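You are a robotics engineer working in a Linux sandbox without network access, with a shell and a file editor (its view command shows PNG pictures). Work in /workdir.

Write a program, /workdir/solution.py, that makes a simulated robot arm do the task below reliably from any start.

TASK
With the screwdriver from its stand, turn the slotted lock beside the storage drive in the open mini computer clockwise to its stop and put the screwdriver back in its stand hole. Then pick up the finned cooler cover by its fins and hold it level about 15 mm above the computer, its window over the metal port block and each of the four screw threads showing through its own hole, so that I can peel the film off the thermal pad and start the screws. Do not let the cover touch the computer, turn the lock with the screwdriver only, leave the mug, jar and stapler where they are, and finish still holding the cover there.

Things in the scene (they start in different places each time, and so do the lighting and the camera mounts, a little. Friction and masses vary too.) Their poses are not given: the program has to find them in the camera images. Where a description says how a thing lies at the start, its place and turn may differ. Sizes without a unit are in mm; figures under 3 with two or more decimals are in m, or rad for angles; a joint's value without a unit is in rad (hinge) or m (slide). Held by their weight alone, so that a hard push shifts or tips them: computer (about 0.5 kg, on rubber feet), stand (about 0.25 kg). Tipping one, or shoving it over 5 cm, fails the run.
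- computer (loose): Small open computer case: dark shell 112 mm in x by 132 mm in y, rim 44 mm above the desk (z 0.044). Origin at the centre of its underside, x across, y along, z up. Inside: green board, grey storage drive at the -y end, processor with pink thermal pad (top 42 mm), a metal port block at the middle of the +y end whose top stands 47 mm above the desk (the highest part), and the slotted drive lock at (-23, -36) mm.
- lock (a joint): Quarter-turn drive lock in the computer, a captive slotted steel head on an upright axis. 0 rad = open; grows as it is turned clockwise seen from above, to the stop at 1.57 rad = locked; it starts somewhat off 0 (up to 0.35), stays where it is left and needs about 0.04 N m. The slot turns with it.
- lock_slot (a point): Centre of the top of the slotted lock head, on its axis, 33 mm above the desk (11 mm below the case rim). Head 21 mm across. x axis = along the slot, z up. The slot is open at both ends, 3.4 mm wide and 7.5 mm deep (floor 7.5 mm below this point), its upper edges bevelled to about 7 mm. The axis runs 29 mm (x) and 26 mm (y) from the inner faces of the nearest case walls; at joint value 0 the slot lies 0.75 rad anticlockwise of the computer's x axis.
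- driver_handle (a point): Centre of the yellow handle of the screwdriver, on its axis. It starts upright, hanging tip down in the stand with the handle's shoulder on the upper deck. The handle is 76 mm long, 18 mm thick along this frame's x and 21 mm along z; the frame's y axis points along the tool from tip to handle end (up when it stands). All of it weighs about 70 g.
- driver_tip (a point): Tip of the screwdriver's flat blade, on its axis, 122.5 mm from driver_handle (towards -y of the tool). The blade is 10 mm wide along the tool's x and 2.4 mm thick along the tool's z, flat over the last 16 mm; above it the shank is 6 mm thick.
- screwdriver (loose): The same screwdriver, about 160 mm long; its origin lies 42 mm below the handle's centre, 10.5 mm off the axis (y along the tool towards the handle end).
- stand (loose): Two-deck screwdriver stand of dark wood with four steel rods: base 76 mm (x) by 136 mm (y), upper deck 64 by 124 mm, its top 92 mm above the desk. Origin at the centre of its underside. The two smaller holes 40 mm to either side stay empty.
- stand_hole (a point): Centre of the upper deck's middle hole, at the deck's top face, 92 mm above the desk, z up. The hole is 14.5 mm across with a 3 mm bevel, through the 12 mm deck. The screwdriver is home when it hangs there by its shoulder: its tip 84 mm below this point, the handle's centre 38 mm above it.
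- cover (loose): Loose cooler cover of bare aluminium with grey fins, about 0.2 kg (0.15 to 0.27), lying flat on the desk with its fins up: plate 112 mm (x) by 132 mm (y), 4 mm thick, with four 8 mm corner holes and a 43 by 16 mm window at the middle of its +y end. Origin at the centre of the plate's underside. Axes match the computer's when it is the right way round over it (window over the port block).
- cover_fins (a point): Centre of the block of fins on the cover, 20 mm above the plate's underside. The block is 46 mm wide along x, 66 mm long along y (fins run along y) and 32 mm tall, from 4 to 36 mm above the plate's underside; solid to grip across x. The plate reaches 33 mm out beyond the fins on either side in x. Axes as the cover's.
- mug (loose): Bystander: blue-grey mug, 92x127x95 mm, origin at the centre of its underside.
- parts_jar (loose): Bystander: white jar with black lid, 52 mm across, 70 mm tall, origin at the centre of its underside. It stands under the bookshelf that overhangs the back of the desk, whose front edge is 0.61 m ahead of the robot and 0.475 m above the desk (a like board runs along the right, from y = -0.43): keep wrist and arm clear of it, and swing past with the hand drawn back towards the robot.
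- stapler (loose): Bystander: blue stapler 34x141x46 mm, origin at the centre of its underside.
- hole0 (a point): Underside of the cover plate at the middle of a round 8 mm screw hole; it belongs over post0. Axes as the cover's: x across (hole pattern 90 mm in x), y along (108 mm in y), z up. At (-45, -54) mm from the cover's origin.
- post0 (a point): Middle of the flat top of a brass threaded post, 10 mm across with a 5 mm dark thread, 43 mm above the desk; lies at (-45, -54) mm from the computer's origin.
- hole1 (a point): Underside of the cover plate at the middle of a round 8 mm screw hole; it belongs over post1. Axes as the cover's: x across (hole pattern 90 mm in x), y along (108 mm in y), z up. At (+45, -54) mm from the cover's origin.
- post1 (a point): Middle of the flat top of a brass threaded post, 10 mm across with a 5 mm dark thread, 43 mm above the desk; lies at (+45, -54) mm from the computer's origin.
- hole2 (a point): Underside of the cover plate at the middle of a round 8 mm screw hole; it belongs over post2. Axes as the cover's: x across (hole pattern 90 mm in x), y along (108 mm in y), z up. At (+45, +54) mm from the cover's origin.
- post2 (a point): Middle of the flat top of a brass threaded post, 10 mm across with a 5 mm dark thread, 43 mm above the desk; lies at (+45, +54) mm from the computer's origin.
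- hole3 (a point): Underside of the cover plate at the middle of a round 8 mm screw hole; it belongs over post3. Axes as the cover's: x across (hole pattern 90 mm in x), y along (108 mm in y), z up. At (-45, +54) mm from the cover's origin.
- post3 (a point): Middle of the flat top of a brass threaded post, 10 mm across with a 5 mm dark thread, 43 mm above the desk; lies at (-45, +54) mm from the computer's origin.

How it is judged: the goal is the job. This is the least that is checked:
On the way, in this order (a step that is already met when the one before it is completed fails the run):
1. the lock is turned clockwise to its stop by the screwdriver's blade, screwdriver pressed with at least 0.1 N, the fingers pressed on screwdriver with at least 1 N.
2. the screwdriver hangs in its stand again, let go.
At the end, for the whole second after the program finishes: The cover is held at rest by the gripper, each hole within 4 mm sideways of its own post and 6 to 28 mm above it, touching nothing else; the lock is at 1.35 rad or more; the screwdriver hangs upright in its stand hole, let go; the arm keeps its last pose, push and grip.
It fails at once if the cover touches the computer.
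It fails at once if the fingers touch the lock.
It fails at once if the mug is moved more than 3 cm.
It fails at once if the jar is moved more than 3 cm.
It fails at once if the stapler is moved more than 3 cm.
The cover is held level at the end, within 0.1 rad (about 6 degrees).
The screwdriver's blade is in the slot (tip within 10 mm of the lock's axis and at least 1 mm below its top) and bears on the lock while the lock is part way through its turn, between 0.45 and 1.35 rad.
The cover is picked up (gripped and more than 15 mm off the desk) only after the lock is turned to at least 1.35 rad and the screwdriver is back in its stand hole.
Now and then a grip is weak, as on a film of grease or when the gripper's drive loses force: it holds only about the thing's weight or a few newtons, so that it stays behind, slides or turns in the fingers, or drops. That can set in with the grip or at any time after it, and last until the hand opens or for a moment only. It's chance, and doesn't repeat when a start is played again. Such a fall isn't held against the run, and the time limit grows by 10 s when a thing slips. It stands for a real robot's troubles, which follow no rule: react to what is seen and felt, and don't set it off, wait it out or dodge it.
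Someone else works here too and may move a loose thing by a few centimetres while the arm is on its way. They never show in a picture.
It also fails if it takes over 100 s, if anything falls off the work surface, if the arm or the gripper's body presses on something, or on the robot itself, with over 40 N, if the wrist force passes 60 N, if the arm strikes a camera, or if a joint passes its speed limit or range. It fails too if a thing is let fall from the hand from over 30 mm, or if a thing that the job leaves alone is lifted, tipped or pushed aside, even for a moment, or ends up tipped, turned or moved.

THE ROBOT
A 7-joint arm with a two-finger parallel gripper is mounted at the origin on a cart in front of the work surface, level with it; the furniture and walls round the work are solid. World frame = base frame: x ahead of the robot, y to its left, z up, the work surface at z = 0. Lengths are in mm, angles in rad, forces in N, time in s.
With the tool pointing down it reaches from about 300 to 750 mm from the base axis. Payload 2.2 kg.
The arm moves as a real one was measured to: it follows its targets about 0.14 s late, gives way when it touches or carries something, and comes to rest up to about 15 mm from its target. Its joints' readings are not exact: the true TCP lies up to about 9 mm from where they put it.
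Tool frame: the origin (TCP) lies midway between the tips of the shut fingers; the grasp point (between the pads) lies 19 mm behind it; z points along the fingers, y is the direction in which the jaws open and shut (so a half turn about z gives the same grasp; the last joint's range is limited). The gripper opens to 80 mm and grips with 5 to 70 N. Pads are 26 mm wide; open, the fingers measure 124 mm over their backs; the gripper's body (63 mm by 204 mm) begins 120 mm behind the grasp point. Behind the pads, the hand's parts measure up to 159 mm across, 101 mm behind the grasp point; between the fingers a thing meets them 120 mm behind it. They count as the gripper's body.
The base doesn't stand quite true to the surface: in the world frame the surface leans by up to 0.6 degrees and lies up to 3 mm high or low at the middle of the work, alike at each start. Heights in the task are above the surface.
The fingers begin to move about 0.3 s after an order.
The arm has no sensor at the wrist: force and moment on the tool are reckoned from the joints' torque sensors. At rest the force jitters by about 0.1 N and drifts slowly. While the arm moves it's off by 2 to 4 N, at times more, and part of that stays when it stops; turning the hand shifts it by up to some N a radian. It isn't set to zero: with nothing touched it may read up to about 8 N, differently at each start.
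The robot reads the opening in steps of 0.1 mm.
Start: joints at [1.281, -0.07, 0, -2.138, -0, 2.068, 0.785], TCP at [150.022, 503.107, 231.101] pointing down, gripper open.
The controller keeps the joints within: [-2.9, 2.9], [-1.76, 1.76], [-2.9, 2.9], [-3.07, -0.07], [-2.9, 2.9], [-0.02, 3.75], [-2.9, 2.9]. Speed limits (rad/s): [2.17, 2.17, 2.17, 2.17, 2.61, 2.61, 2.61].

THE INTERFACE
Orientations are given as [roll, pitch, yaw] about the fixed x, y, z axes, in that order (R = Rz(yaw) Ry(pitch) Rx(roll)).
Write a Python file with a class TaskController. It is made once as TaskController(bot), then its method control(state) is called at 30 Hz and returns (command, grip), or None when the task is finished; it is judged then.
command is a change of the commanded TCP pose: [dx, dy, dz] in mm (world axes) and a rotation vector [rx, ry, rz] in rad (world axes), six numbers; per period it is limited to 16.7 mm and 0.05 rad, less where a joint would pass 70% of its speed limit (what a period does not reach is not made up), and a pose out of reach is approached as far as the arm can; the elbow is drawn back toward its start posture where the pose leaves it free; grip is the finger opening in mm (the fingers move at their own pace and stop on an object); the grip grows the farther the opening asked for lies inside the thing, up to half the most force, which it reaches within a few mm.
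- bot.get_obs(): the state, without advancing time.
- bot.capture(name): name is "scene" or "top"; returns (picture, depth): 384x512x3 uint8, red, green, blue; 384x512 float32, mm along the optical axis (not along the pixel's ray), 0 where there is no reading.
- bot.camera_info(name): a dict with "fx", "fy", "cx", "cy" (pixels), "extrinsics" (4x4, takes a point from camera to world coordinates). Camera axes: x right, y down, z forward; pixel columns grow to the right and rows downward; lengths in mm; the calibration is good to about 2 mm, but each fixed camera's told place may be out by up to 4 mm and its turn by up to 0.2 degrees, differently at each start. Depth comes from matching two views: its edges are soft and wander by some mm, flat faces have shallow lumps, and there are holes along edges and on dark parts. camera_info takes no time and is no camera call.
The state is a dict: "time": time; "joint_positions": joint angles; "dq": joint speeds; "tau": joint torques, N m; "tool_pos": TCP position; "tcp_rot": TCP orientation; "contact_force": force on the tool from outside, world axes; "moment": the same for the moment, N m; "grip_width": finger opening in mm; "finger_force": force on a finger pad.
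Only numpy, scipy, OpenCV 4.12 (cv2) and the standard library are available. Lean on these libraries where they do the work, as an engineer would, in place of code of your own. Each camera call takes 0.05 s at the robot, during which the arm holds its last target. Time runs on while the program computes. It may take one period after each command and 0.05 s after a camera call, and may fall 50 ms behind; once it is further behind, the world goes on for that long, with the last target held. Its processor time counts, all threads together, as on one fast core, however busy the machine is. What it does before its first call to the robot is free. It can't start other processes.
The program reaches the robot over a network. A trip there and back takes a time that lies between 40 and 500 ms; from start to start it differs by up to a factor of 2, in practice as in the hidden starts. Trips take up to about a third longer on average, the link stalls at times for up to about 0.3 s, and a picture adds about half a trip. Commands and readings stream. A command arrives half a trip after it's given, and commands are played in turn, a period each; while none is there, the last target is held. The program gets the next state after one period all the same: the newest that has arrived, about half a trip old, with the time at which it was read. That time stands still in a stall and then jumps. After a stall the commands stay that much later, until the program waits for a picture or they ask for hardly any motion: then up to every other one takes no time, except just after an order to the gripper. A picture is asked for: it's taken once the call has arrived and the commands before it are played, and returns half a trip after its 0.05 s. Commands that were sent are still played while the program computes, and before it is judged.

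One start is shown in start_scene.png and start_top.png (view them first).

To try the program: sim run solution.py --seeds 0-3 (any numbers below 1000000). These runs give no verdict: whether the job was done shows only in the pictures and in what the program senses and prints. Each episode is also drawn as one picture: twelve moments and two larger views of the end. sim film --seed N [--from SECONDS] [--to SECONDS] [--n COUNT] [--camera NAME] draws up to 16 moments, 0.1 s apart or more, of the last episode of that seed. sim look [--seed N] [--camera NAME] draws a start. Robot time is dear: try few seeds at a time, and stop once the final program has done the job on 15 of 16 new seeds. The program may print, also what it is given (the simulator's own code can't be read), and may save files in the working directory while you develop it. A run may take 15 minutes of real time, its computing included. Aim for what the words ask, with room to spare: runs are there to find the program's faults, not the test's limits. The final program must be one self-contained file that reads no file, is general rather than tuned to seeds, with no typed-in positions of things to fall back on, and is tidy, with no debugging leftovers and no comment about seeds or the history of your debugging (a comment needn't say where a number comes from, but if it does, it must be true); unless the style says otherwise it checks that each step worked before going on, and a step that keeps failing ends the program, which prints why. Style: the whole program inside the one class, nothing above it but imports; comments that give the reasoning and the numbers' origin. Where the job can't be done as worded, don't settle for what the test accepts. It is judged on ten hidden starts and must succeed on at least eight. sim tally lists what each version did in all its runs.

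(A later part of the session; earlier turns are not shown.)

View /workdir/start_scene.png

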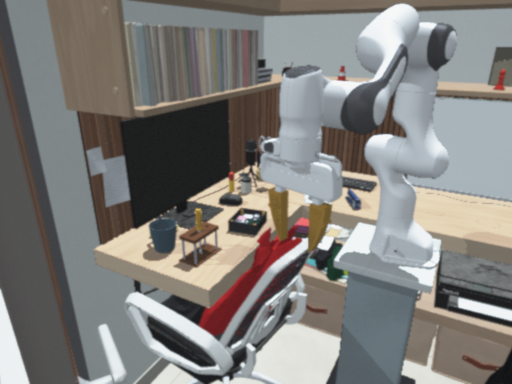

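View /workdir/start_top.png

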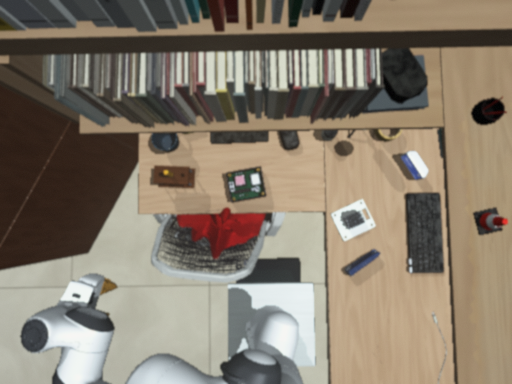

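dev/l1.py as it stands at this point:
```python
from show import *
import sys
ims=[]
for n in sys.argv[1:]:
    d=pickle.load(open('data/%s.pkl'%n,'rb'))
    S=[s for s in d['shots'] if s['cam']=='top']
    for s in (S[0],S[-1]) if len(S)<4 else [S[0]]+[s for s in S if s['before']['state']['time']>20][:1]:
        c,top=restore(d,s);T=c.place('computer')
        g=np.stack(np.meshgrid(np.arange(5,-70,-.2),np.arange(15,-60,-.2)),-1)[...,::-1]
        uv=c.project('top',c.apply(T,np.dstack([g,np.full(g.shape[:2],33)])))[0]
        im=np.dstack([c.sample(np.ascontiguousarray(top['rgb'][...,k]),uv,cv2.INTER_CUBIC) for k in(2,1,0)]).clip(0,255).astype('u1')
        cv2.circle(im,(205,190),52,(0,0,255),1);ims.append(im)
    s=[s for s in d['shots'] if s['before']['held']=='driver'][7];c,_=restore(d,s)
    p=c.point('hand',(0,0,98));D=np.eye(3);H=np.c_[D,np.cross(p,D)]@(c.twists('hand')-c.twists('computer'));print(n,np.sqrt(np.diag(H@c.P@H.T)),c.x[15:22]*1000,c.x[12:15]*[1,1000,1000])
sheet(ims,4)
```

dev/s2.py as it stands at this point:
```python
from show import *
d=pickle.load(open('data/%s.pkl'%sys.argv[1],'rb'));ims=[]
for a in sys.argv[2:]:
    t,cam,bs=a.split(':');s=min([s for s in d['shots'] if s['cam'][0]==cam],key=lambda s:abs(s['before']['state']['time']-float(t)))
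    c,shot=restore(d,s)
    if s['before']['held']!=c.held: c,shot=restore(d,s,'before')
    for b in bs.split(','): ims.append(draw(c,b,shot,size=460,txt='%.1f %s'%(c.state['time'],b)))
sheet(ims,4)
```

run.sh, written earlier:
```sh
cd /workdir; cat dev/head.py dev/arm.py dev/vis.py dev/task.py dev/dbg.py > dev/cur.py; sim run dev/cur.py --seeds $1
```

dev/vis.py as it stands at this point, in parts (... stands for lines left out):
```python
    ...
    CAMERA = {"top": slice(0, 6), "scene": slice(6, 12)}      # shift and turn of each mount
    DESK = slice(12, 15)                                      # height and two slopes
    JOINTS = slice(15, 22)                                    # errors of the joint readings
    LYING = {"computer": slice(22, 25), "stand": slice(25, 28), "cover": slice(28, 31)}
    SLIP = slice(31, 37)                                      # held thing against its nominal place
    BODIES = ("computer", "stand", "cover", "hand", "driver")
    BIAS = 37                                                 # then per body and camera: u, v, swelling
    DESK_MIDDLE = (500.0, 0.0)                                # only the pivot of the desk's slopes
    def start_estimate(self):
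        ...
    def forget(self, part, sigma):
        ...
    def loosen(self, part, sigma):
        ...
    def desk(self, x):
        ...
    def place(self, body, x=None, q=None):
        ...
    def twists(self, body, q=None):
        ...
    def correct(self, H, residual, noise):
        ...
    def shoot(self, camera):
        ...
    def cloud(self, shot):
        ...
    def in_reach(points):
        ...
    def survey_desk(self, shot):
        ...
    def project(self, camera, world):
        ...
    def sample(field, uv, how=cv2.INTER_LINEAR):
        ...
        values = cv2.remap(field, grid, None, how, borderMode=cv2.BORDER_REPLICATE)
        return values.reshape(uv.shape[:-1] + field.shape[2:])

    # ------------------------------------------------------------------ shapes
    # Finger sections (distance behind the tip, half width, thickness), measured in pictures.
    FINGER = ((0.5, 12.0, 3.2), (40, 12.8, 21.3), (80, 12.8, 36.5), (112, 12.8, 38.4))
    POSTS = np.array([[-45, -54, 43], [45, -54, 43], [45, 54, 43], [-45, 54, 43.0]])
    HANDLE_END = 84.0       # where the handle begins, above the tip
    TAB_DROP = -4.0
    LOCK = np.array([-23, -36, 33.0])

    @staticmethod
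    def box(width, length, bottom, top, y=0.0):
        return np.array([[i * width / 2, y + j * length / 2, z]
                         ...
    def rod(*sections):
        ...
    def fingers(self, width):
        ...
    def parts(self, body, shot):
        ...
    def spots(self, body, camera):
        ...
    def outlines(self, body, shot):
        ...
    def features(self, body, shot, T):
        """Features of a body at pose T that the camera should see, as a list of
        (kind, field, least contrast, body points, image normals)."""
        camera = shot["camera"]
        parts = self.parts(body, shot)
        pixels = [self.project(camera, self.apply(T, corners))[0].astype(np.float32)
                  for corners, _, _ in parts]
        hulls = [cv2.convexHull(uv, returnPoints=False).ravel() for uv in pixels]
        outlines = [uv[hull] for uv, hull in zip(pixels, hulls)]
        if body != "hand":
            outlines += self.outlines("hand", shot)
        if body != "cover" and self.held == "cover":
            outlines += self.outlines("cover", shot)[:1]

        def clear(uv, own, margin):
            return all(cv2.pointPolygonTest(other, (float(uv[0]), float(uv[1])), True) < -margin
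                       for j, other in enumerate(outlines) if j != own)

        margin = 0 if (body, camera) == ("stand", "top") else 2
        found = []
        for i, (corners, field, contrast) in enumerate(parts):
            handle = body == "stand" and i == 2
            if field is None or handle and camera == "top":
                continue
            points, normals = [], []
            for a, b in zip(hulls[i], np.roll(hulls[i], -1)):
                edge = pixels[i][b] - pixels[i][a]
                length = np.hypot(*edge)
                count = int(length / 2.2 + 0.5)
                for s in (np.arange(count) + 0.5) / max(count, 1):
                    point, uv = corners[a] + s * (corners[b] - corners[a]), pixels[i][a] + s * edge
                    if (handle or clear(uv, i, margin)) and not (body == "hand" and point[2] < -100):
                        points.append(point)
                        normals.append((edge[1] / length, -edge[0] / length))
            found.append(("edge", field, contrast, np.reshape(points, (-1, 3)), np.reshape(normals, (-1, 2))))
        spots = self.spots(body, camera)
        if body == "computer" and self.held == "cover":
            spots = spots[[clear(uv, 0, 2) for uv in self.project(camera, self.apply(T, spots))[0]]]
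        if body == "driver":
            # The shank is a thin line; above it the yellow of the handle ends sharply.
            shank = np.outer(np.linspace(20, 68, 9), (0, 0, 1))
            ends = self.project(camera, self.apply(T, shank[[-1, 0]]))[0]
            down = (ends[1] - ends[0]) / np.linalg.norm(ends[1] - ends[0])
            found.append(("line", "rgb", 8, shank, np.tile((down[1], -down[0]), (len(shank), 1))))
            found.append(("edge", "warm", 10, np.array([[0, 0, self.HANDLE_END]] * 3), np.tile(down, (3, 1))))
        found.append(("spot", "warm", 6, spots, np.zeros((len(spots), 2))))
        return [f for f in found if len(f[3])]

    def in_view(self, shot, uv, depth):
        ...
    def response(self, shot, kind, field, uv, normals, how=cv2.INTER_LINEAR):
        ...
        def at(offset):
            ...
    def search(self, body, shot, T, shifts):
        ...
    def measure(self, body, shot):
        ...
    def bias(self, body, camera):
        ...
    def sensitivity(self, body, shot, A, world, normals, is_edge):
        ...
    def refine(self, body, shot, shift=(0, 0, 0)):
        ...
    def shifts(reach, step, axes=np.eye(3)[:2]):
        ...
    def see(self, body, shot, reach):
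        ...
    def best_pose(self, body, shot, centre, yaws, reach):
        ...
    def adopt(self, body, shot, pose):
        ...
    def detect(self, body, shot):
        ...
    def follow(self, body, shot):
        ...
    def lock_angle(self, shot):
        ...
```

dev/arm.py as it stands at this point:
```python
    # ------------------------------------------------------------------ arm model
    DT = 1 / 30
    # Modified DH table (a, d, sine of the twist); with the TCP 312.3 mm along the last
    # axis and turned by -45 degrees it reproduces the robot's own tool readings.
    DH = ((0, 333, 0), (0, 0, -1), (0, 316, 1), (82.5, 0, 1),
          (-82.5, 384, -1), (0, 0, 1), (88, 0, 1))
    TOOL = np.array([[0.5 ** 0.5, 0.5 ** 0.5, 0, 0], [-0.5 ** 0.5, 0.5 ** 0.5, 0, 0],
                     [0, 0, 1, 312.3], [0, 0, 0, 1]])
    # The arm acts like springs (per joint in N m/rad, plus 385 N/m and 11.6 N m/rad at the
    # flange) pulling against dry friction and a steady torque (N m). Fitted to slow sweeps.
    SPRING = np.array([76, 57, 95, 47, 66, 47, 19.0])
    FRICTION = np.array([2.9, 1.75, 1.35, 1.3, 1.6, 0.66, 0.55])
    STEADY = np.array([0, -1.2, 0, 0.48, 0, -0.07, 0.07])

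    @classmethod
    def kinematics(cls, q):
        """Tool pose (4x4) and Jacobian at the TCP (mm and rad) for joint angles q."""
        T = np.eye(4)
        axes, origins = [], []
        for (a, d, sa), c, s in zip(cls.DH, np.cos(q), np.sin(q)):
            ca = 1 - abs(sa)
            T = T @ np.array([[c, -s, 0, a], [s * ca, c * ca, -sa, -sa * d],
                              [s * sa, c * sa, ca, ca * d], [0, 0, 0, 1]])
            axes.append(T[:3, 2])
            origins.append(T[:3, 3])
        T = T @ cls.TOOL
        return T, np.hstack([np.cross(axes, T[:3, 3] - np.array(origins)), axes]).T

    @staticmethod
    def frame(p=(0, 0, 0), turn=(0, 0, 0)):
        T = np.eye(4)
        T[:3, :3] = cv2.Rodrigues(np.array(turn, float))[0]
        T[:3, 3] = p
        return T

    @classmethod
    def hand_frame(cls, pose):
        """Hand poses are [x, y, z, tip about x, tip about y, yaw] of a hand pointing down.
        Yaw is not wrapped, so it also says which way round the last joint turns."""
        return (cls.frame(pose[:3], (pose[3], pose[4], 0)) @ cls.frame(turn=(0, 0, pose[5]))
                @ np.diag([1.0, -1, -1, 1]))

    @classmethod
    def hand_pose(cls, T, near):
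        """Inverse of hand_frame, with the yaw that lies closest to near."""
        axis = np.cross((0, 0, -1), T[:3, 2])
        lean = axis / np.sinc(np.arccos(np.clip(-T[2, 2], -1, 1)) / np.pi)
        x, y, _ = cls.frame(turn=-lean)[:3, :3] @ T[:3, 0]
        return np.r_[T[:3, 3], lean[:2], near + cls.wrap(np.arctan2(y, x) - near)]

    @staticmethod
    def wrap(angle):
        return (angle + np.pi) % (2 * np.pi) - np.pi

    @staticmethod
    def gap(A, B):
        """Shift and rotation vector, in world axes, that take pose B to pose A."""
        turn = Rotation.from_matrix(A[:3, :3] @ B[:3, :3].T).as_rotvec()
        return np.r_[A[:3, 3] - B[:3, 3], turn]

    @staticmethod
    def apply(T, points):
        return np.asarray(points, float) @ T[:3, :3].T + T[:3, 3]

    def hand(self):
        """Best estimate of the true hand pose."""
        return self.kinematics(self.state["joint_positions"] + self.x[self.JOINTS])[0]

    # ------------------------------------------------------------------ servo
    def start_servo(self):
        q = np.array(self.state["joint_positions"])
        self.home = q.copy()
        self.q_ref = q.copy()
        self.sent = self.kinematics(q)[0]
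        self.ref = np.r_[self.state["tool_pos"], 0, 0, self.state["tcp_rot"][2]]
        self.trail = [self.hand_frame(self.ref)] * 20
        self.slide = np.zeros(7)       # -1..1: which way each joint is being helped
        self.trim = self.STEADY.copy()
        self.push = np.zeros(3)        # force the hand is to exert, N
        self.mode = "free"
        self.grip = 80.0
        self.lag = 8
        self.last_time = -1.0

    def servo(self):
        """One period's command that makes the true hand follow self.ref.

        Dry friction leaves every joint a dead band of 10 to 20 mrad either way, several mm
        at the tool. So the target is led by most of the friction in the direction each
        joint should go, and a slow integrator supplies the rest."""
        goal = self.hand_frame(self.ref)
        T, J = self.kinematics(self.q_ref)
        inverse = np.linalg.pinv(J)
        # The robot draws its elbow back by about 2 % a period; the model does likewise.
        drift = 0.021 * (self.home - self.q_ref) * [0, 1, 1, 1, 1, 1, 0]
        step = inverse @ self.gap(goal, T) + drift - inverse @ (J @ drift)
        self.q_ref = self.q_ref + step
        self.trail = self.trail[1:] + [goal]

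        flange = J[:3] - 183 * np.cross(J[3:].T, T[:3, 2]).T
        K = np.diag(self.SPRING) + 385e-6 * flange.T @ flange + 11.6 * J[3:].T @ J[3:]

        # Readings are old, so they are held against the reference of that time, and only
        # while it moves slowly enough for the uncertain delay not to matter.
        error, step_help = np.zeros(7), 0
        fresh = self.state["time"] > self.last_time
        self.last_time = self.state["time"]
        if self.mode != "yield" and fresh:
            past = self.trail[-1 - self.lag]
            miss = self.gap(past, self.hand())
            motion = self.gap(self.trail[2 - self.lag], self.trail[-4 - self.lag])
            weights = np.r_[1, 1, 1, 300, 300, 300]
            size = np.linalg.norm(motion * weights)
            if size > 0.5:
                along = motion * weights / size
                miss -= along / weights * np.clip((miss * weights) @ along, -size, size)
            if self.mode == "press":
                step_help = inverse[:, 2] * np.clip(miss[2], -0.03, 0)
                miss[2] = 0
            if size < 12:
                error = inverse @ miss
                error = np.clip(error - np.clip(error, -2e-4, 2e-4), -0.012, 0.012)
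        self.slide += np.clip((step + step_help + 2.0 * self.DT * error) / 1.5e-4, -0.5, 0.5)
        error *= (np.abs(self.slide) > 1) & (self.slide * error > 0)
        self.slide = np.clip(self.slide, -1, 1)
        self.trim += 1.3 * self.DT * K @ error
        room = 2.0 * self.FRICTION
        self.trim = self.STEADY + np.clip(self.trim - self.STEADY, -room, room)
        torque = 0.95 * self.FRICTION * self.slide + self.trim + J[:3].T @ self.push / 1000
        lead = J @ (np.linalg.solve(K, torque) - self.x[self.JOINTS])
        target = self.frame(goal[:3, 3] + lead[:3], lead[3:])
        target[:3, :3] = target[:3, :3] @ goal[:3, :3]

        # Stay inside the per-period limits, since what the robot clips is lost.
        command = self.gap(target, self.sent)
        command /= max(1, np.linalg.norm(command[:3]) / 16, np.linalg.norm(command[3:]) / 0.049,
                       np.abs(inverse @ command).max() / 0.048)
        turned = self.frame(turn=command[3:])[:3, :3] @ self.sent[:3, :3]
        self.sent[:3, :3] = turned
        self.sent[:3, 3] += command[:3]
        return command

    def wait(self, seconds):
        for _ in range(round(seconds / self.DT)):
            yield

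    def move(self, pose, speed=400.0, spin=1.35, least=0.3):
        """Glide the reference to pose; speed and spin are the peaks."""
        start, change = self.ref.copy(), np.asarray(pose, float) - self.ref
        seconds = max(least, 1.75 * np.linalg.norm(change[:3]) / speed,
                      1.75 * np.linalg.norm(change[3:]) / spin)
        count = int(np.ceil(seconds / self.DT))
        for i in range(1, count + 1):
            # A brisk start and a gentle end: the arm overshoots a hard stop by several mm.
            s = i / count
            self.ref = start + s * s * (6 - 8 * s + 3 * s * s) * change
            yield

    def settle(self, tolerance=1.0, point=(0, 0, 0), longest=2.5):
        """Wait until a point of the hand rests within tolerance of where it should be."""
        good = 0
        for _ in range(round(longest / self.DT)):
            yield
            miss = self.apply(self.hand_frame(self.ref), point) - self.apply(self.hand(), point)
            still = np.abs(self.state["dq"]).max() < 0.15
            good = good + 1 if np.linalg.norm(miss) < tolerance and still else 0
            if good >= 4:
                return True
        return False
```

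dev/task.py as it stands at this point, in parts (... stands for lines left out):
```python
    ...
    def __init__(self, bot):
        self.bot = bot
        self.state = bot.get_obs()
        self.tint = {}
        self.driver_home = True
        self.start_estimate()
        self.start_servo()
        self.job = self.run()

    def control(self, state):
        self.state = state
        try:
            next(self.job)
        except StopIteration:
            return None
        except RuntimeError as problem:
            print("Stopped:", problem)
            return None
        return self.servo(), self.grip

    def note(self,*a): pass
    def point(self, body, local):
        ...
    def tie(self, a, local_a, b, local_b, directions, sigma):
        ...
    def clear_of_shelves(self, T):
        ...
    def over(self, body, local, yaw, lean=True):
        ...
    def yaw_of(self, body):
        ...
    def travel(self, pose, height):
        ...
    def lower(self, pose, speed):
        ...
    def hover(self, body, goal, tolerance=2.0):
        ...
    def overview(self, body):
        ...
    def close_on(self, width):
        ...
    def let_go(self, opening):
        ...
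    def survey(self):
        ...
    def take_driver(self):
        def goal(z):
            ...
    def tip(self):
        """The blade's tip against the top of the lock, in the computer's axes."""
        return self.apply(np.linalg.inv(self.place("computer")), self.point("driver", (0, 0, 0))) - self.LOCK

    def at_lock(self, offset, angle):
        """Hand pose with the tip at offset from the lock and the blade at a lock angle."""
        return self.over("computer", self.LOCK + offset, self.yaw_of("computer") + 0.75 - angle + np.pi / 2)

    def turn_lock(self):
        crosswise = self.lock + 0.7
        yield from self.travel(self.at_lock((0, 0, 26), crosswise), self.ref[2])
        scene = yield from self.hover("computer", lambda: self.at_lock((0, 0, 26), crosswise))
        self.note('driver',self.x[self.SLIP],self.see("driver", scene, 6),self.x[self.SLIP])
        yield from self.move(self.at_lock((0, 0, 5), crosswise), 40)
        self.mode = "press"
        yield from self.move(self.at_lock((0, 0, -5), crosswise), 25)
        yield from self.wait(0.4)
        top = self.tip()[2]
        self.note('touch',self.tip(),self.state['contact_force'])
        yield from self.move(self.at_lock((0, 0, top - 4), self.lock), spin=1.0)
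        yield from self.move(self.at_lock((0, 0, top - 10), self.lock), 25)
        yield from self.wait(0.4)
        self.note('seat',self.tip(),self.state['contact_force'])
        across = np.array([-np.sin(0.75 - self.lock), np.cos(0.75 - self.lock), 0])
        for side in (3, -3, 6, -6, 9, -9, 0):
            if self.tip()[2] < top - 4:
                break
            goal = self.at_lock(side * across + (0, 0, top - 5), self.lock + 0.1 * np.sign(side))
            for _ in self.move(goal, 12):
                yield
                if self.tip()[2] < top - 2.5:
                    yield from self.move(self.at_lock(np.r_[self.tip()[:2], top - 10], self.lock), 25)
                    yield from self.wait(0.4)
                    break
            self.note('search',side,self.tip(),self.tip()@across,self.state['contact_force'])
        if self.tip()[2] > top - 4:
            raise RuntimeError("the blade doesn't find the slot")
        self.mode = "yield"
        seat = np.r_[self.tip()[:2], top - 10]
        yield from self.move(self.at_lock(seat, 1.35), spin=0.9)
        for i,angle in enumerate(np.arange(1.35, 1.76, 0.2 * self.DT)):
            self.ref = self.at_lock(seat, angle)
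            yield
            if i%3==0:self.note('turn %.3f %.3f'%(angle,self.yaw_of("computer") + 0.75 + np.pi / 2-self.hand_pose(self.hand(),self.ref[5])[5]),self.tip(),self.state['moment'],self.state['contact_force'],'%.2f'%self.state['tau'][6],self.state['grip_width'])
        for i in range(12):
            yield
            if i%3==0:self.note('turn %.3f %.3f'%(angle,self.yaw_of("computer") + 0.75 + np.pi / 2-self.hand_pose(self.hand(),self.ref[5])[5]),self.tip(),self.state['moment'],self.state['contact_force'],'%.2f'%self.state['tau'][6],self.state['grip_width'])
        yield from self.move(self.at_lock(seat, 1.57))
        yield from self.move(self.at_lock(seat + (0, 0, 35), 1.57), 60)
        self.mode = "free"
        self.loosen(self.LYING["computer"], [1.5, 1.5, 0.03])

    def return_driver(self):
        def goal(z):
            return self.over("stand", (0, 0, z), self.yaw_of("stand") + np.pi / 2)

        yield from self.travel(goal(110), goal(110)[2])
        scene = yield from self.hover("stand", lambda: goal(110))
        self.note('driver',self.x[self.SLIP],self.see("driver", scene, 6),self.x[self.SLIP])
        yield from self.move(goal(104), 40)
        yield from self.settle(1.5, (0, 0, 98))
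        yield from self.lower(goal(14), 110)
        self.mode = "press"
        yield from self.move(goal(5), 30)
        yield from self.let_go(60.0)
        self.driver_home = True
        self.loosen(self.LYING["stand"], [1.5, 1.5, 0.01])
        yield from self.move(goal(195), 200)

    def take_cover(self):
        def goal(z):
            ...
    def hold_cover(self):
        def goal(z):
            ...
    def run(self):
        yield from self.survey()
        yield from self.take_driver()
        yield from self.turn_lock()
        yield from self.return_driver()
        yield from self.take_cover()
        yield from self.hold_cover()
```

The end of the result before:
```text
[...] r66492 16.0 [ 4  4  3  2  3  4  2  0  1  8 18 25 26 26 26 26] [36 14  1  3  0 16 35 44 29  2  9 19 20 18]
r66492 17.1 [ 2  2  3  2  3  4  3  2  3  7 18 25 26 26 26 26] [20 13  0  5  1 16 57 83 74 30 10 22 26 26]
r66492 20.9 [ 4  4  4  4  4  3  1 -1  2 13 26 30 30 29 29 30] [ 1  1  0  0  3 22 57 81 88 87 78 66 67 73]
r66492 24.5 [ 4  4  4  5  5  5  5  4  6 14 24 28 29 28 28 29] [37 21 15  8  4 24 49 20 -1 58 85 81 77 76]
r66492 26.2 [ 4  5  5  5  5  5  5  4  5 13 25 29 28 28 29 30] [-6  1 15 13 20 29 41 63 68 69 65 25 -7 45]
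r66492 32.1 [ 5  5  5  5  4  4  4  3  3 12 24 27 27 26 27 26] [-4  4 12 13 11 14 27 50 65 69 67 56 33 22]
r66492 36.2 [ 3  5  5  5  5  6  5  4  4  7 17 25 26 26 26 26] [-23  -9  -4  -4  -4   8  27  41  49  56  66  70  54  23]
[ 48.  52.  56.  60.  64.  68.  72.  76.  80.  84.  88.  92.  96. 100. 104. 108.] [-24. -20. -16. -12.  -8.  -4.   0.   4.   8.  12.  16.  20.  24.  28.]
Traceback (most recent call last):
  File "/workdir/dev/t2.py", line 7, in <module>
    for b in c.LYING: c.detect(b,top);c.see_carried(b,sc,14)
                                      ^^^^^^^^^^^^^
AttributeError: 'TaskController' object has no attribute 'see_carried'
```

```bash
cd /workdir; sed -i 's/see_carried/see/g' dev/t2.py dev/t1.py; python3 dev/t2.py | sed -n '5,40p'
python3 - <<'E'
def rep(a,b):
    global s
    assert a in s,a
    s=s.replace(a,b)
s=open('dev/vis.py').read()
rep("""            found.append(("edge", "warm", 10, np.array([[0, 0, self.HANDLE_END]] * 3), np.tile(down, (3, 1))))
""","")
rep("            # The shank is a thin line; above it the yellow of the handle ends sharply.\n","")
rep("np.linspace(20, 68, 9)","np.linspace(8, 72, 11)")
rep("HANDLE_END = 84.0       # where the handle begins, above the tip","SHOULDER = 84.5       # where the handle begins, above the tip")
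s+='''    def driver_drop(self, shot):
        """How far the held screwdriver's shoulder, where steel turns to yellow, lies below
        its estimated place."""
        z = np.arange(10.0, 126)
        axis = self.apply(self.place("driver", q=shot["q"]), np.outer(z, (0, 0, 1)))
        rgb = self.sample(shot["rgb"], self.project(shot["camera"], axis)[0])
        yellow = np.minimum((rgb[:, 0] - rgb[:, 2]) / (rgb.sum(1) + 1), 0.27)
        rise = np.correlate(yellow, np.r_[-np.ones(8), 0, np.ones(8)], "valid")
        return self.SHOULDER - z[8 + rise.argmax()]

'''
open('dev/vis.py','w').write(s)

s=open('dev/arm.py').read()
rep("""        self.slide = np.clip(self.slide, -1, 1)
""","""        self.slide = np.clip(self.slide, -1, 1)
        if self.mode == "yield":
            self.slide *= 0.9
""")
open('dev/arm.py','w').write(s)

s=open('dev/task.py').read()
a=s.index("    def turn_lock");b=s.index("    def return_driver")
s=s[:a]+'''    def check_driver(self, scene):
        """Measure the screwdriver in the fingers. Returns how far it has slid down in all."""
        drop = self.driver_drop(scene)
        if self.faltered or abs(drop) > 3.5:
            self.x[self.SLIP][2] += drop
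            self.loosen(self.SLIP, [1, 0, 2, 0, 0.04, 0.02])
        fit = self.see("driver", scene, 14 if self.faltered or abs(drop) > 3.5 else 4)
        self.note('driver',self.faltered,drop,fit,self.x[self.SLIP]*[1,1,1,100,100,100])
        self.faltered = False
        return self.x[self.SLIP][2]

    def touch_lock(self, angle):
        """Come down crosswise, so that the blade must rest on the lock's top."""
        rest = self.state["contact_force"][2]
        yield from self.move(self.at_lock((0, 0, 6), angle), 50)
        self.mode = "press"
        for depth in (4, 8):
            yield from self.move(self.at_lock((0, 0, -depth), angle), 25)
            yield from self.wait(0.35)
            self.note('touch',self.tip(),self.state['contact_force'][2]-rest)
            if self.tip()[2] > 2 - depth and self.state["contact_force"][2] > rest + 1.5:
                return True
        return False

    def seat_blade(self):
        """Try the likeliest places across the slot until the blade sinks in."""
        across = np.array([-np.sin(0.75 - self.lock), np.cos(0.75 - self.lock), 0])
        places = np.arange(-7, 7.1, 0.25)
        chance = np.exp(-0.5 * (places / 2.5) ** 2)
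        side = self.BAD
        for _ in range(7):
            self.mode = "free"
            yield from self.move(self.at_lock((*self.tip()[:2], 4), self.lock_at_tip()), 40)
            yield from self.move(self.at_lock(side * across + (0, 0, 3), self.lock))
            yield from self.settle(1.0, self.in_hand[:3, 3], 0.8, level=True)
            self.mode = "press"
            yield from self.move(self.at_lock(side * across + (0, 0, -3), self.lock), 25)
            landed=self.tip()
            self.mode = "yield"
            for t in np.arange(0, 1.2, self.DT):
                # A shake across the slot and a twist help the blade down the bevel.
                shake = np.sin(np.pi * t / 1.2) * np.sin(2 * np.pi * t / 0.4)
                offset = (side + 5 * shake) * across + (0, 0, max(-11, -3 - 25 * t))
                self.ref = self.at_lock(offset, self.lock + 0.08 * np.sin(2 * np.pi * t / 1.2))
                yield
                if abs(t-.2)<.01: landed=self.tip()
            self.note('seat',side,landed@across,self.tip()@across,self.tip(),self.state['contact_force'])
            if self.tip()[2] < -4.5:
                return across
            chance *= 1 - 0.9 * np.exp(-0.5 * ((places - self.tip() @ across) / 1.8) ** 4)
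            side = places[np.convolve(chance, np.ones(9), "same").argmax()]
        raise RuntimeError("the blade doesn't find the slot")

    BAD=0
    def lock_at_tip(self):
        return self.yaw_of("computer") + 0.75 + np.pi / 2 - self.hand_pose(self.hand(), self.ref[5])[5]

    def turn_lock(self):
        crosswise = self.lock + 0.7
        yield from self.travel(self.at_lock((0, 0, 26), crosswise), self.ref[2])
        scene = yield from self.hover("computer", lambda: self.at_lock((0, 0, 26), crosswise))
        self.check_driver(scene)
        yield from self.touch_lock(crosswise)
        self.tie("driver", (0, 0, 0), "computer", self.LOCK, [(0, 0, 1)], [0.3])
        across = yield from self.seat_blade()
        seat = np.r_[self.tip()[:2], -12]
        yield from self.move(self.at_lock(seat, 1.45), spin=0.9)
        for i,angle in enumerate(np.arange(1.45, 2.0, 0.2 * self.DT)):
            self.ref = self.at_lock(seat, angle)
            yield
            if i%4==0:self.note('turn %.3f %.3f'%(angle,self.lock_at_tip()),self.tip(),self.state['moment'],self.state['contact_force'],'%.2f'%self.state['tau'][6],self.state['grip_width'])
        yield from self.move(self.at_lock(seat, 1.57))
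        yield from self.move(self.at_lock(seat + (0, 0, 35), 1.57), 60)
        self.mode = "free"
        self.loosen(self.LYING["computer"], [1.5, 1.5, 0.03])

'''+s[b:]
rep("""        self.note('driver',self.x[self.SLIP],self.see("driver", scene, 6),self.x[self.SLIP])
""","        self.check_driver(scene)\n")
rep("""        self.state = state
        try:""","""        self.state = state
        if self.held and (state["finger_force"] < 25 or abs(state["grip_width"] - self.width) > 0.9):
            if not self.faltered: self.note('FALTER',state["finger_force"],state["grip_width"])
            self.faltered = True
        try:""")
rep("        self.tint = {}\n","        self.tint = {}\n        self.faltered = False\n")
rep("""        yield from self.take_cover()
        yield from self.hold_cover()
""","""        self.note(self.x[22:25])
        yield from self.overview('computer')
        self.note(self.x[22:25],self.lock_angle(self.shoot('top')))
""")
open('dev/task.py','w').write(s)
s=open('dev/arm.py').read()
rep("longest=2.5):","longest=2.5, level=False):")
rep("np.linalg.norm(miss) < tolerance","np.linalg.norm(miss[:2] if level else miss) < tolerance")
open('dev/arm.py','w').write(s)
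E
bash dev/run.sh 0-3 | grep -v 'turn 1.[45]'
```

```text
[ -0.47  12.91   2.17  40.    12.61  22.07  80.    12.09  36.8  112.    11.79  38.71]
[ -0.43  12.93   2.15  40.    12.58  22.07  80.    12.06  36.81 112.    11.78  38.68]
start scene 72/84 [ 0.03 -0.3   0.07] rms 0.29
start top 16/18 [-0.51 -0.15  0.29] rms 0.30
hover scene 59/65 [ 0.   -0.06  0.03] rms 0.23
yaw0 scene 64/65 [ 0.03  0.11 -0.06] rms 0.23
yaw90 scene 60/66 [-0.   -0.09 -0.01] rms 0.26
yaw90 top 7/9 [ 0.17 -0.06  0.18] rms 0.09
t- scene 51/61 [ 0.02  0.09 -0.04] rms 0.15
t- top 24/41 [0.13 0.08 0.4 ] rms 0.20
shut scene 26/26 [ 0.07  0.26 -0.06] rms 0.27
shut top 9/21 [-0.37  0.16  0.3 ] rms 0.48
c0 scene 19/21 [-0.12 -0.11  0.13] rms 0.22
c+ scene 21/24 [-0.13  0.12  0.05] rms 0.22
c- scene 18/19 [-0.06 -0.24  0.23] rms 0.16
r0 scene 16/18 [-0.07  0.11 -0.07] rms 0.20
p0 scene 32/37 [ 0.06 -0.26 -0.08] rms 0.25
p0 top 22/29 [-0.13  0.27  0.1 ] rms 0.20
p1 scene 57/60 [-0.03 -0.23  0.08] rms 0.23
p2 scene 29/35 [ 0.16 -0.05 -0.09] rms 0.29
p3 scene 49/50 [0.01 0.07 0.07] rms 0.20
p3 top 25/35 [-0.2  -0.03 -0.1 ] rms 0.31
p4 scene 28/28 [ 0.03 -0.22  0.16] rms 0.28
p4 top 21/23 [-0.18 -0.02 -0.05] rms 0.25
p5 scene 44/48 [-0.04  0.22  0.08] rms 0.28
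p6 scene 41/44 [ 0.18 -0.18 -0.12] rms 0.24
p6 top 8/8 [-0.16 -0.02  0.17] rms 0.20
p7 scene 42/44 [-0.01 -0.21  0.06] rms 0.35
p8 scene 35/36 [0.03 0.01 0.  ] rms 0.24
p8 top 11/14 [-0.3  -0.11 -0.04] rms 0.21
[ 0.64 -3.66  4.8  -5.89  5.6  -2.43 -0.33] [-1.97  0.56 -2.73 -1.24  0.66  2.32  3.27  0.57 -0.34 -2.04 -3.78  0.48] [-0.1  -0.02  0.3   0.06 -0.08  0.12]
seed 0: ran (34.58 s, 0.38 s of it while the program computed)
  peaks (forces smoothed over 0.04 s; joint_speed as a share of its limit): {'wrist_N': 8.31, 'joint_speed': 0.46}
  printed:
      0.4 found [ 504.39  100.2     0.16  511.28  350.02    0.25  442.71 -251.75    2.26] 0.075
      3.0 hand [0.98 0.62] ['same' 'same' 'same']
      4.7 hover stand same [513.73 351.94   0.25]
      7.5 closed 16.16 34.997
      7.5 slip [ 0.22  0.    0.27 -0.   -0.    0.  ]
     11.5 hover computer same [505.97 102.4    0.16]
     11.5 driver False 0.5 1.0 [-0.17 -0.08  0.43  0.06 -0.14  0.01]
     13.3 touch [-0.79  0.47 -0.08] 5.435
     16.8 seat 0 0.498 1.786 [ 0.59  2.76 -5.52] [-7.03 -3.3  -4.38]
     20.3 turn 1.610 1.542 [ 1.69  0.54 -7.33] [-0.52 -1.03 -0.1 ] [ 4.75 -1.15 -1.16] 0.33 16.261
     20.4 turn 1.637 1.565 [ 1.71  0.54 -7.32] [-0.68 -1.29 -0.13] [ 6.12 -1.96 -1.74] 0.24 16.261
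     20.6 turn 1.663 1.595 [ 1.74  0.51 -7.32] [-0.43 -1.31 -0.18] [ 6.25 -0.51 -1.88] 0.24 16.261
     20.7 turn 1.690 1.624 [ 1.75  0.5  -7.32] [-0.37 -1.26 -0.18] [ 6.01 -0.38 -0.58] 0.21 16.261
     20.9 turn 1.717 1.650 [ 1.76  0.47 -7.31] [-0.63 -1.12 -0.11] [ 5.13 -1.87 -0.87] 0.29 16.261
     21.0 turn 1.743 1.677 [ 1.79  0.45 -7.31] [-0.49 -1.17 -0.14] [ 5.28 -1.01 -1.16] 0.25 16.261
     21.1 turn 1.770 1.700 [ 1.79  0.41 -7.31] [-0.65 -1.14 -0.11] [ 5.18 -1.86 -1.38] 0.26 16.261
     21.2 turn 1.797 1.727 [ 1.82  0.39 -7.3 ] [-0.58 -1.24 -0.15] [ 5.87 -1.74 -0.19] 0.24 16.261
     21.4 turn 1.823 1.754 [ 1.82  0.35 -7.3 ] [-0.54 -1.29 -0.16] [ 6.12 -1.55 -0.06] 0.21 16.261
     21.5 turn 1.850 1.782 [ 1.81  0.3  -7.3 ] [-0.48 -1.36 -0.19] [ 6.33 -0.47 -2.65] 0.14 16.261
     21.6 turn 1.877 1.806 [ 1.82  0.3  -7.3 ] [-0.73 -1.47 -0.17] [ 6.87 -1.82 -3.04] 0.17 16.261
     21.8 turn 1.903 1.831 [ 1.81  0.26 -7.3 ] [-0.53 -1.6  -0.23] [ 7.82 -0.93 -2.17] 0.19 16.261
     21.9 turn 1.930 1.862 [ 1.83  0.45 -7.29] [-0.74 -1.2  -0.14] [ 6.37 -2.56 -0.01] 0.20 16.261
     22.0 turn 1.957 1.883 [ 1.82  0.44 -7.3 ] [-0.68 -1.2  -0.13] [ 6.19 -2.07 -1.01] 0.23 16.362
     22.1 turn 1.983 1.904 [ 1.83  0.47 -7.29] [-0.76 -1.23 -0.14] [ 6.6  -2.6  -1.53] 0.21 16.362
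     27.3 hover stand same [513.3  351.61   0.25]
     27.3 driver False -0.5 0.818 [-0.31 -0.1   0.44  0.09 -0.23  0.01]
     31.8 [506.27 102.18   0.16]
     33.2 [505.96 105.31   0.11] 1.571
    LOG r31063
seed 1: ran (36.57 s, 0.26 s of it while the program computed)
  peaks (forces smoothed over 0.04 s; joint_speed as a share of its limit): {'wrist_N': 8.48, 'joint_speed': 0.48}
  printed:
      0.3 found [ 533.23 -286.71   -0.1   504.59  -27.57   -0.08  511.63  303.31    2.17] 0.241
      3.5 hand [0.88 0.74] ['same' 'same' 'same']
      5.4 hover stand same [505.68 -30.34  -0.08]
      7.9 closed 16.16 34.996
      7.9 slip [-0.21  0.    0.02 -0.   -0.   -0.  ]
     11.7 hover computer same [ 534.52 -289.61   -0.1 ]
     11.7 driver False 0.5 1.0 [-1.06 -0.08 -0.08  0.08 -0.24  0.02]
     13.5 touch [0.02 0.04 1.98] 11.459
     16.7 seat 0 -0.883 -0.9 [ 1.59 -0.14  0.5 ] [-0.31  1.15  6.84]
     20.1 seat 2.0 4.909 7.514 [ -1.89   7.55 -10.76] [ 1.69  2.57 -1.98]
     23.4 turn 1.610 1.551 [ -3.46   7.93 -12.76] [ 0.29  0.11 -0.15] [-3.1  -2.31 -0.62] 0.27 16.16
     23.5 turn 1.637 1.578 [ -3.49   7.97 -12.77] [ 0.33  0.16 -0.02] [-3.41 -0.59 -0.49] 0.35 16.16
     23.6 turn 1.663 1.605 [ -3.51   7.99 -12.77] [ 0.22  0.17 -0.08] [-2.94 -1.41 -0.79] 0.31 16.16
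     23.8 turn 1.690 1.630 [ -3.47   8.   -12.75] [ 0.13  0.23 -0.17] [-2.75 -2.48 -1.55] 0.24 16.16
     23.9 turn 1.717 1.658 [ -3.4    7.98 -12.73] [ 0.11  0.27 -0.15] [-3.14 -2.26 -2.04] 0.24 16.16
     24.0 turn 1.743 1.684 [ -3.33   7.97 -12.71] [ 0.12  0.27 -0.07] [-4.3  -1.44 -1.83] 0.33 16.16
     24.2 turn 1.770 1.710 [ -3.25   7.95 -12.68] [ 0.16  0.17 -0.08] [-5.26 -1.74 -0.04] 0.30 16.16
     24.3 turn 1.797 1.737 [ -3.17   7.94 -12.66] [ 0.15  0.17 -0.07] [-4.78 -1.4  -0.47] 0.29 16.16
     24.4 turn 1.823 1.765 [ -3.09   7.92 -12.64] [ 0.12  0.28 -0.07] [-6.07 -1.43 -1.54] 0.32 16.16
     24.6 turn 1.850 1.790 [ -3.03   7.91 -12.62] [ 0.13  0.21 -0.13] [-3.86 -1.64 -1.3 ] 0.23 16.16
     24.7 turn 1.877 1.817 [ -2.97   7.91 -12.6 ] [ 0.16  0.17 -0.04] [-4.46 -0.68 -0.57] 0.32 16.16
     24.8 turn 1.903 1.845 [ -2.9    7.91 -12.59] [ 0.1   0.22 -0.2 ] [-5.08 -2.49 -1.19] 0.19 16.16
     25.0 turn 1.930 1.871 [ -2.84   7.9  -12.56] [ 0.13  0.31 -0.12] [-4.09 -1.35 -2.27] 0.25 16.16
     25.1 turn 1.957 1.897 [ -2.78   7.9  -12.55] [ 0.13  0.2  -0.13] [-3.86 -1.5  -1.21] 0.26 16.16
     25.2 turn 1.983 1.922 [ -2.72   7.9  -12.53] [ 0.14  0.08 -0.06] [-5.3  -0.46  0.55] 0.32 16.16
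     29.6 follow stand scene 0.643 0.696 [ -3. -12.   0.]
     29.6 hover stand same [505.74 -31.49  -0.07]
     29.6 driver False -0.5 0.818 [-1.37 -0.11  0.39  0.12 -0.39  0.01]
     34.0 [ 534.61 -290.44   -0.1 ]
     35.2 [ 534.61 -290.56   -0.1 ] 0.234
    LOG r96831
seed 2: ran (4.45 s, 0.25 s of it while the program computed)
  peaks (forces smoothed over 0.04 s; joint_speed as a share of its limit): {'wrist_N': 1.44, 'joint_speed': 0.33}
  printed:
      0.4 found [ 542.48 -219.64   -0.04  497.28  334.95   -0.01  480.36   78.29   -3.13] 0.089
      3.0 hand [0.92 0.  ] ['same' 'same' 'same']
    Stopped: can't make out the fingers to calibrate on
    LOG r47895
seed 3: ran (36.43 s, 0.33 s of it while the program computed)
  peaks (forces smoothed over 0.04 s; joint_speed as a share of its limit): {'wrist_N': 5.03, 'joint_speed': 0.61}; upsets: ['computer was moved 25 mm at 1.7 s']
  printed:
      0.4 found [ 514.66  326.8     0.05  526.61  -31.94    0.01  528.74 -288.29    0.41] 0.236
      3.7 follow computer scene 0.368 0.88 [-12.  24.   0.]
      3.7 hand [0.82 0.69] ['moved' 'same' 'same']
      5.8 hover stand same [524.15 -29.3    0.01]
      8.6 closed 16.16 34.998
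      8.6 slip [ 0.08 -0.   -0.    0.   -0.   -0.  ]
     13.1 hover computer same [499.91 351.2    0.05]
     13.1 driver False -0.5 1.0 [-0.36 -0.03  0.03  0.02 -0.19  0.01]
     14.9 touch [-1.07  0.7   1.39] 4.313
     18.6 seat 0 1.342 -3.827 [ 1.07 -3.79 -6.69] [-0.    3.27  1.35]
     21.9 turn 1.610 1.504 [ 1.89 -1.94 -6.62] [0.72 0.33 0.02] [0.57 1.86 2.68] 0.38 16.261
     22.0 turn 1.637 1.531 [ 1.86 -1.88 -6.61] [0.65 0.34 0.02] [0.37 1.75 1.5 ] 0.37 16.261
     22.2 turn 1.663 1.560 [ 1.84 -1.83 -6.61] [ 0.52  0.33 -0.04] [0.5  0.22 0.92] 0.31 16.261
     22.3 turn 1.690 1.583 [ 1.82 -1.81 -6.61] [0.65 0.26 0.02] [0.82 1.77 2.01] 0.36 16.261
     22.4 turn 1.717 1.610 [ 1.81 -1.79 -6.61] [0.66 0.32 0.06] [-0.58  1.78  2.62] 0.39 16.261
     22.5 turn 1.743 1.636 [ 1.79 -1.76 -6.61] [ 0.58  0.29 -0.  ] [-0.3   0.44  2.56] 0.37 16.261
     22.7 turn 1.770 1.666 [ 1.78 -1.73 -6.62] [ 0.61  0.25 -0.  ] [-0.02  0.66  2.64] 0.38 16.261
     22.8 turn 1.797 1.691 [ 1.77 -1.71 -6.62] [0.7  0.23 0.05] [0.54 2.28 1.75] 0.45 16.261
     22.9 turn 1.823 1.718 [ 1.76 -1.7  -6.61] [ 0.67  0.07 -0.01] [2.41 1.4  2.55] 0.36 16.261
     23.1 turn 1.850 1.748 [ 1.75 -1.68 -6.61] [ 0.64  0.15 -0.02] [1.6  0.99 1.48] 0.35 16.261
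     23.2 turn 1.877 1.767 [ 1.75 -1.67 -6.61] [0.74 0.18 0.05] [1.02 2.4  1.39] 0.44 16.261
     23.4 turn 1.903 1.800 [ 1.74 -1.64 -6.61] [ 0.62  0.11 -0.04] [1.92 0.11 2.21] 0.36 16.261
     23.5 turn 1.930 1.822 [ 1.73 -1.62 -6.61] [0.59 0.19 0.03] [1.34 0.99 0.88] 0.43 16.261
     23.6 turn 1.957 1.850 [ 1.73 -1.61 -6.61] [0.6  0.23 0.03] [1.67 0.64 0.8 ] 0.38 16.261
     23.8 turn 1.983 1.878 [ 1.71 -1.59 -6.61] [0.55 0.24 0.08] [-0.19  0.92  2.61] 0.44 16.261
     29.1 hover stand same [524.27 -29.3    0.02]
     29.1 driver False -2.5 0.909 [-0.11 -0.06  0.68  0.03  0.01  0.  ]
     33.3 [499.64 351.5    0.05]
     35.0 [501.74 348.29   0.06] 1.571
    LOG r66492
seed 0 drawn, picture: /workdir/pics/film_29_0.png
seed 1 drawn, picture: /workdir/pics/film_29_1.png
seed 2 drawn, picture: /workdir/pics/film_29_2.png
seed 3 drawn, picture: /workdir/pics/film_29_3.png
4 run
```

```bash
cd /workdir; sed -i '/^    s=\[s for s in d/d; /^    p=c.point/d; s/for s in (S\[0\].*/for s in (S[0],S[-1]):/' dev/l1.py; python3 dev/l1.py r31063 r66492; cp pics/a.png pics/b.png; python3 dev/s2.py r47895 3:t:hand 3:s:hand
cat dev/head.py dev/arm.py dev/vis.py dev/task.py - dev/dbg.py > dev/e6.py <<'E'
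    def run(self):
        try: yield from self.survey()
        except RuntimeError: pass
        yield from self.take_cover()
        self.shoot('top');self.shoot('scene')
        yield from self.move(self.ref+[0,0,200,0,0,0],200)
        h=np.pi/2
        for p in ([500,330,200,0,0,h],[480,300,200,-.3,0,h],[500,200,220,0,-.3,h],[500,100,220,0,0,h],[480,50,220,-.4,0,h],[480,-170,220,-.6,0,h],[480,-300,150,-.6,0,h],[480,-300,150,0,-.5,h],[500,-300,130,0,0,h],[480,-200,130,0,-.5,0],[480,-150,200,0,0,0],[500,200,200,0,-.3,0],[500,330,90,0,0,0],[500,330,90,0,0,h]):
            yield from self.move(p);yield from self.wait(.6);self.shoot('top');self.shoot('scene')
E
sim run dev/e6.py --seeds 1; cp data/r96831.pkl data/cal1.pkl
```

View /workdir/pics/b.png

View /workdir/pics/a.png

```text
seed 1: ran (42.23 s, 0.34 s of it while the program computed)
  peaks (forces smoothed over 0.04 s; joint_speed as a share of its limit): {'wrist_N': 3.79, 'joint_speed': 0.7}
  printed:
      0.3 found [ 533.23 -286.71   -0.1   504.59  -27.57   -0.08  511.63  303.31    2.17] 0.241
      3.5 hand [0.88 0.74] ['same' 'same' 'same']
      3.5 ways [ 1.96 -1.57  2.43  1.57]
      3.8 follow cover top 0.145 0.145 [-3.  0.  0.]
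      3.8 ['same' None] 0.241
      7.8 hover cover same [512.91 300.58   2.17]
      8.0 ['same'] 0.239 [ 534.56 -289.82   -0.1 ]
     10.4 closed 43.935 34.996
     10.8 FALTER 4.367 45.652
    LOG r96831
seed 1 drawn, picture: /workdir/pics/film_30_1.png
1 run
```

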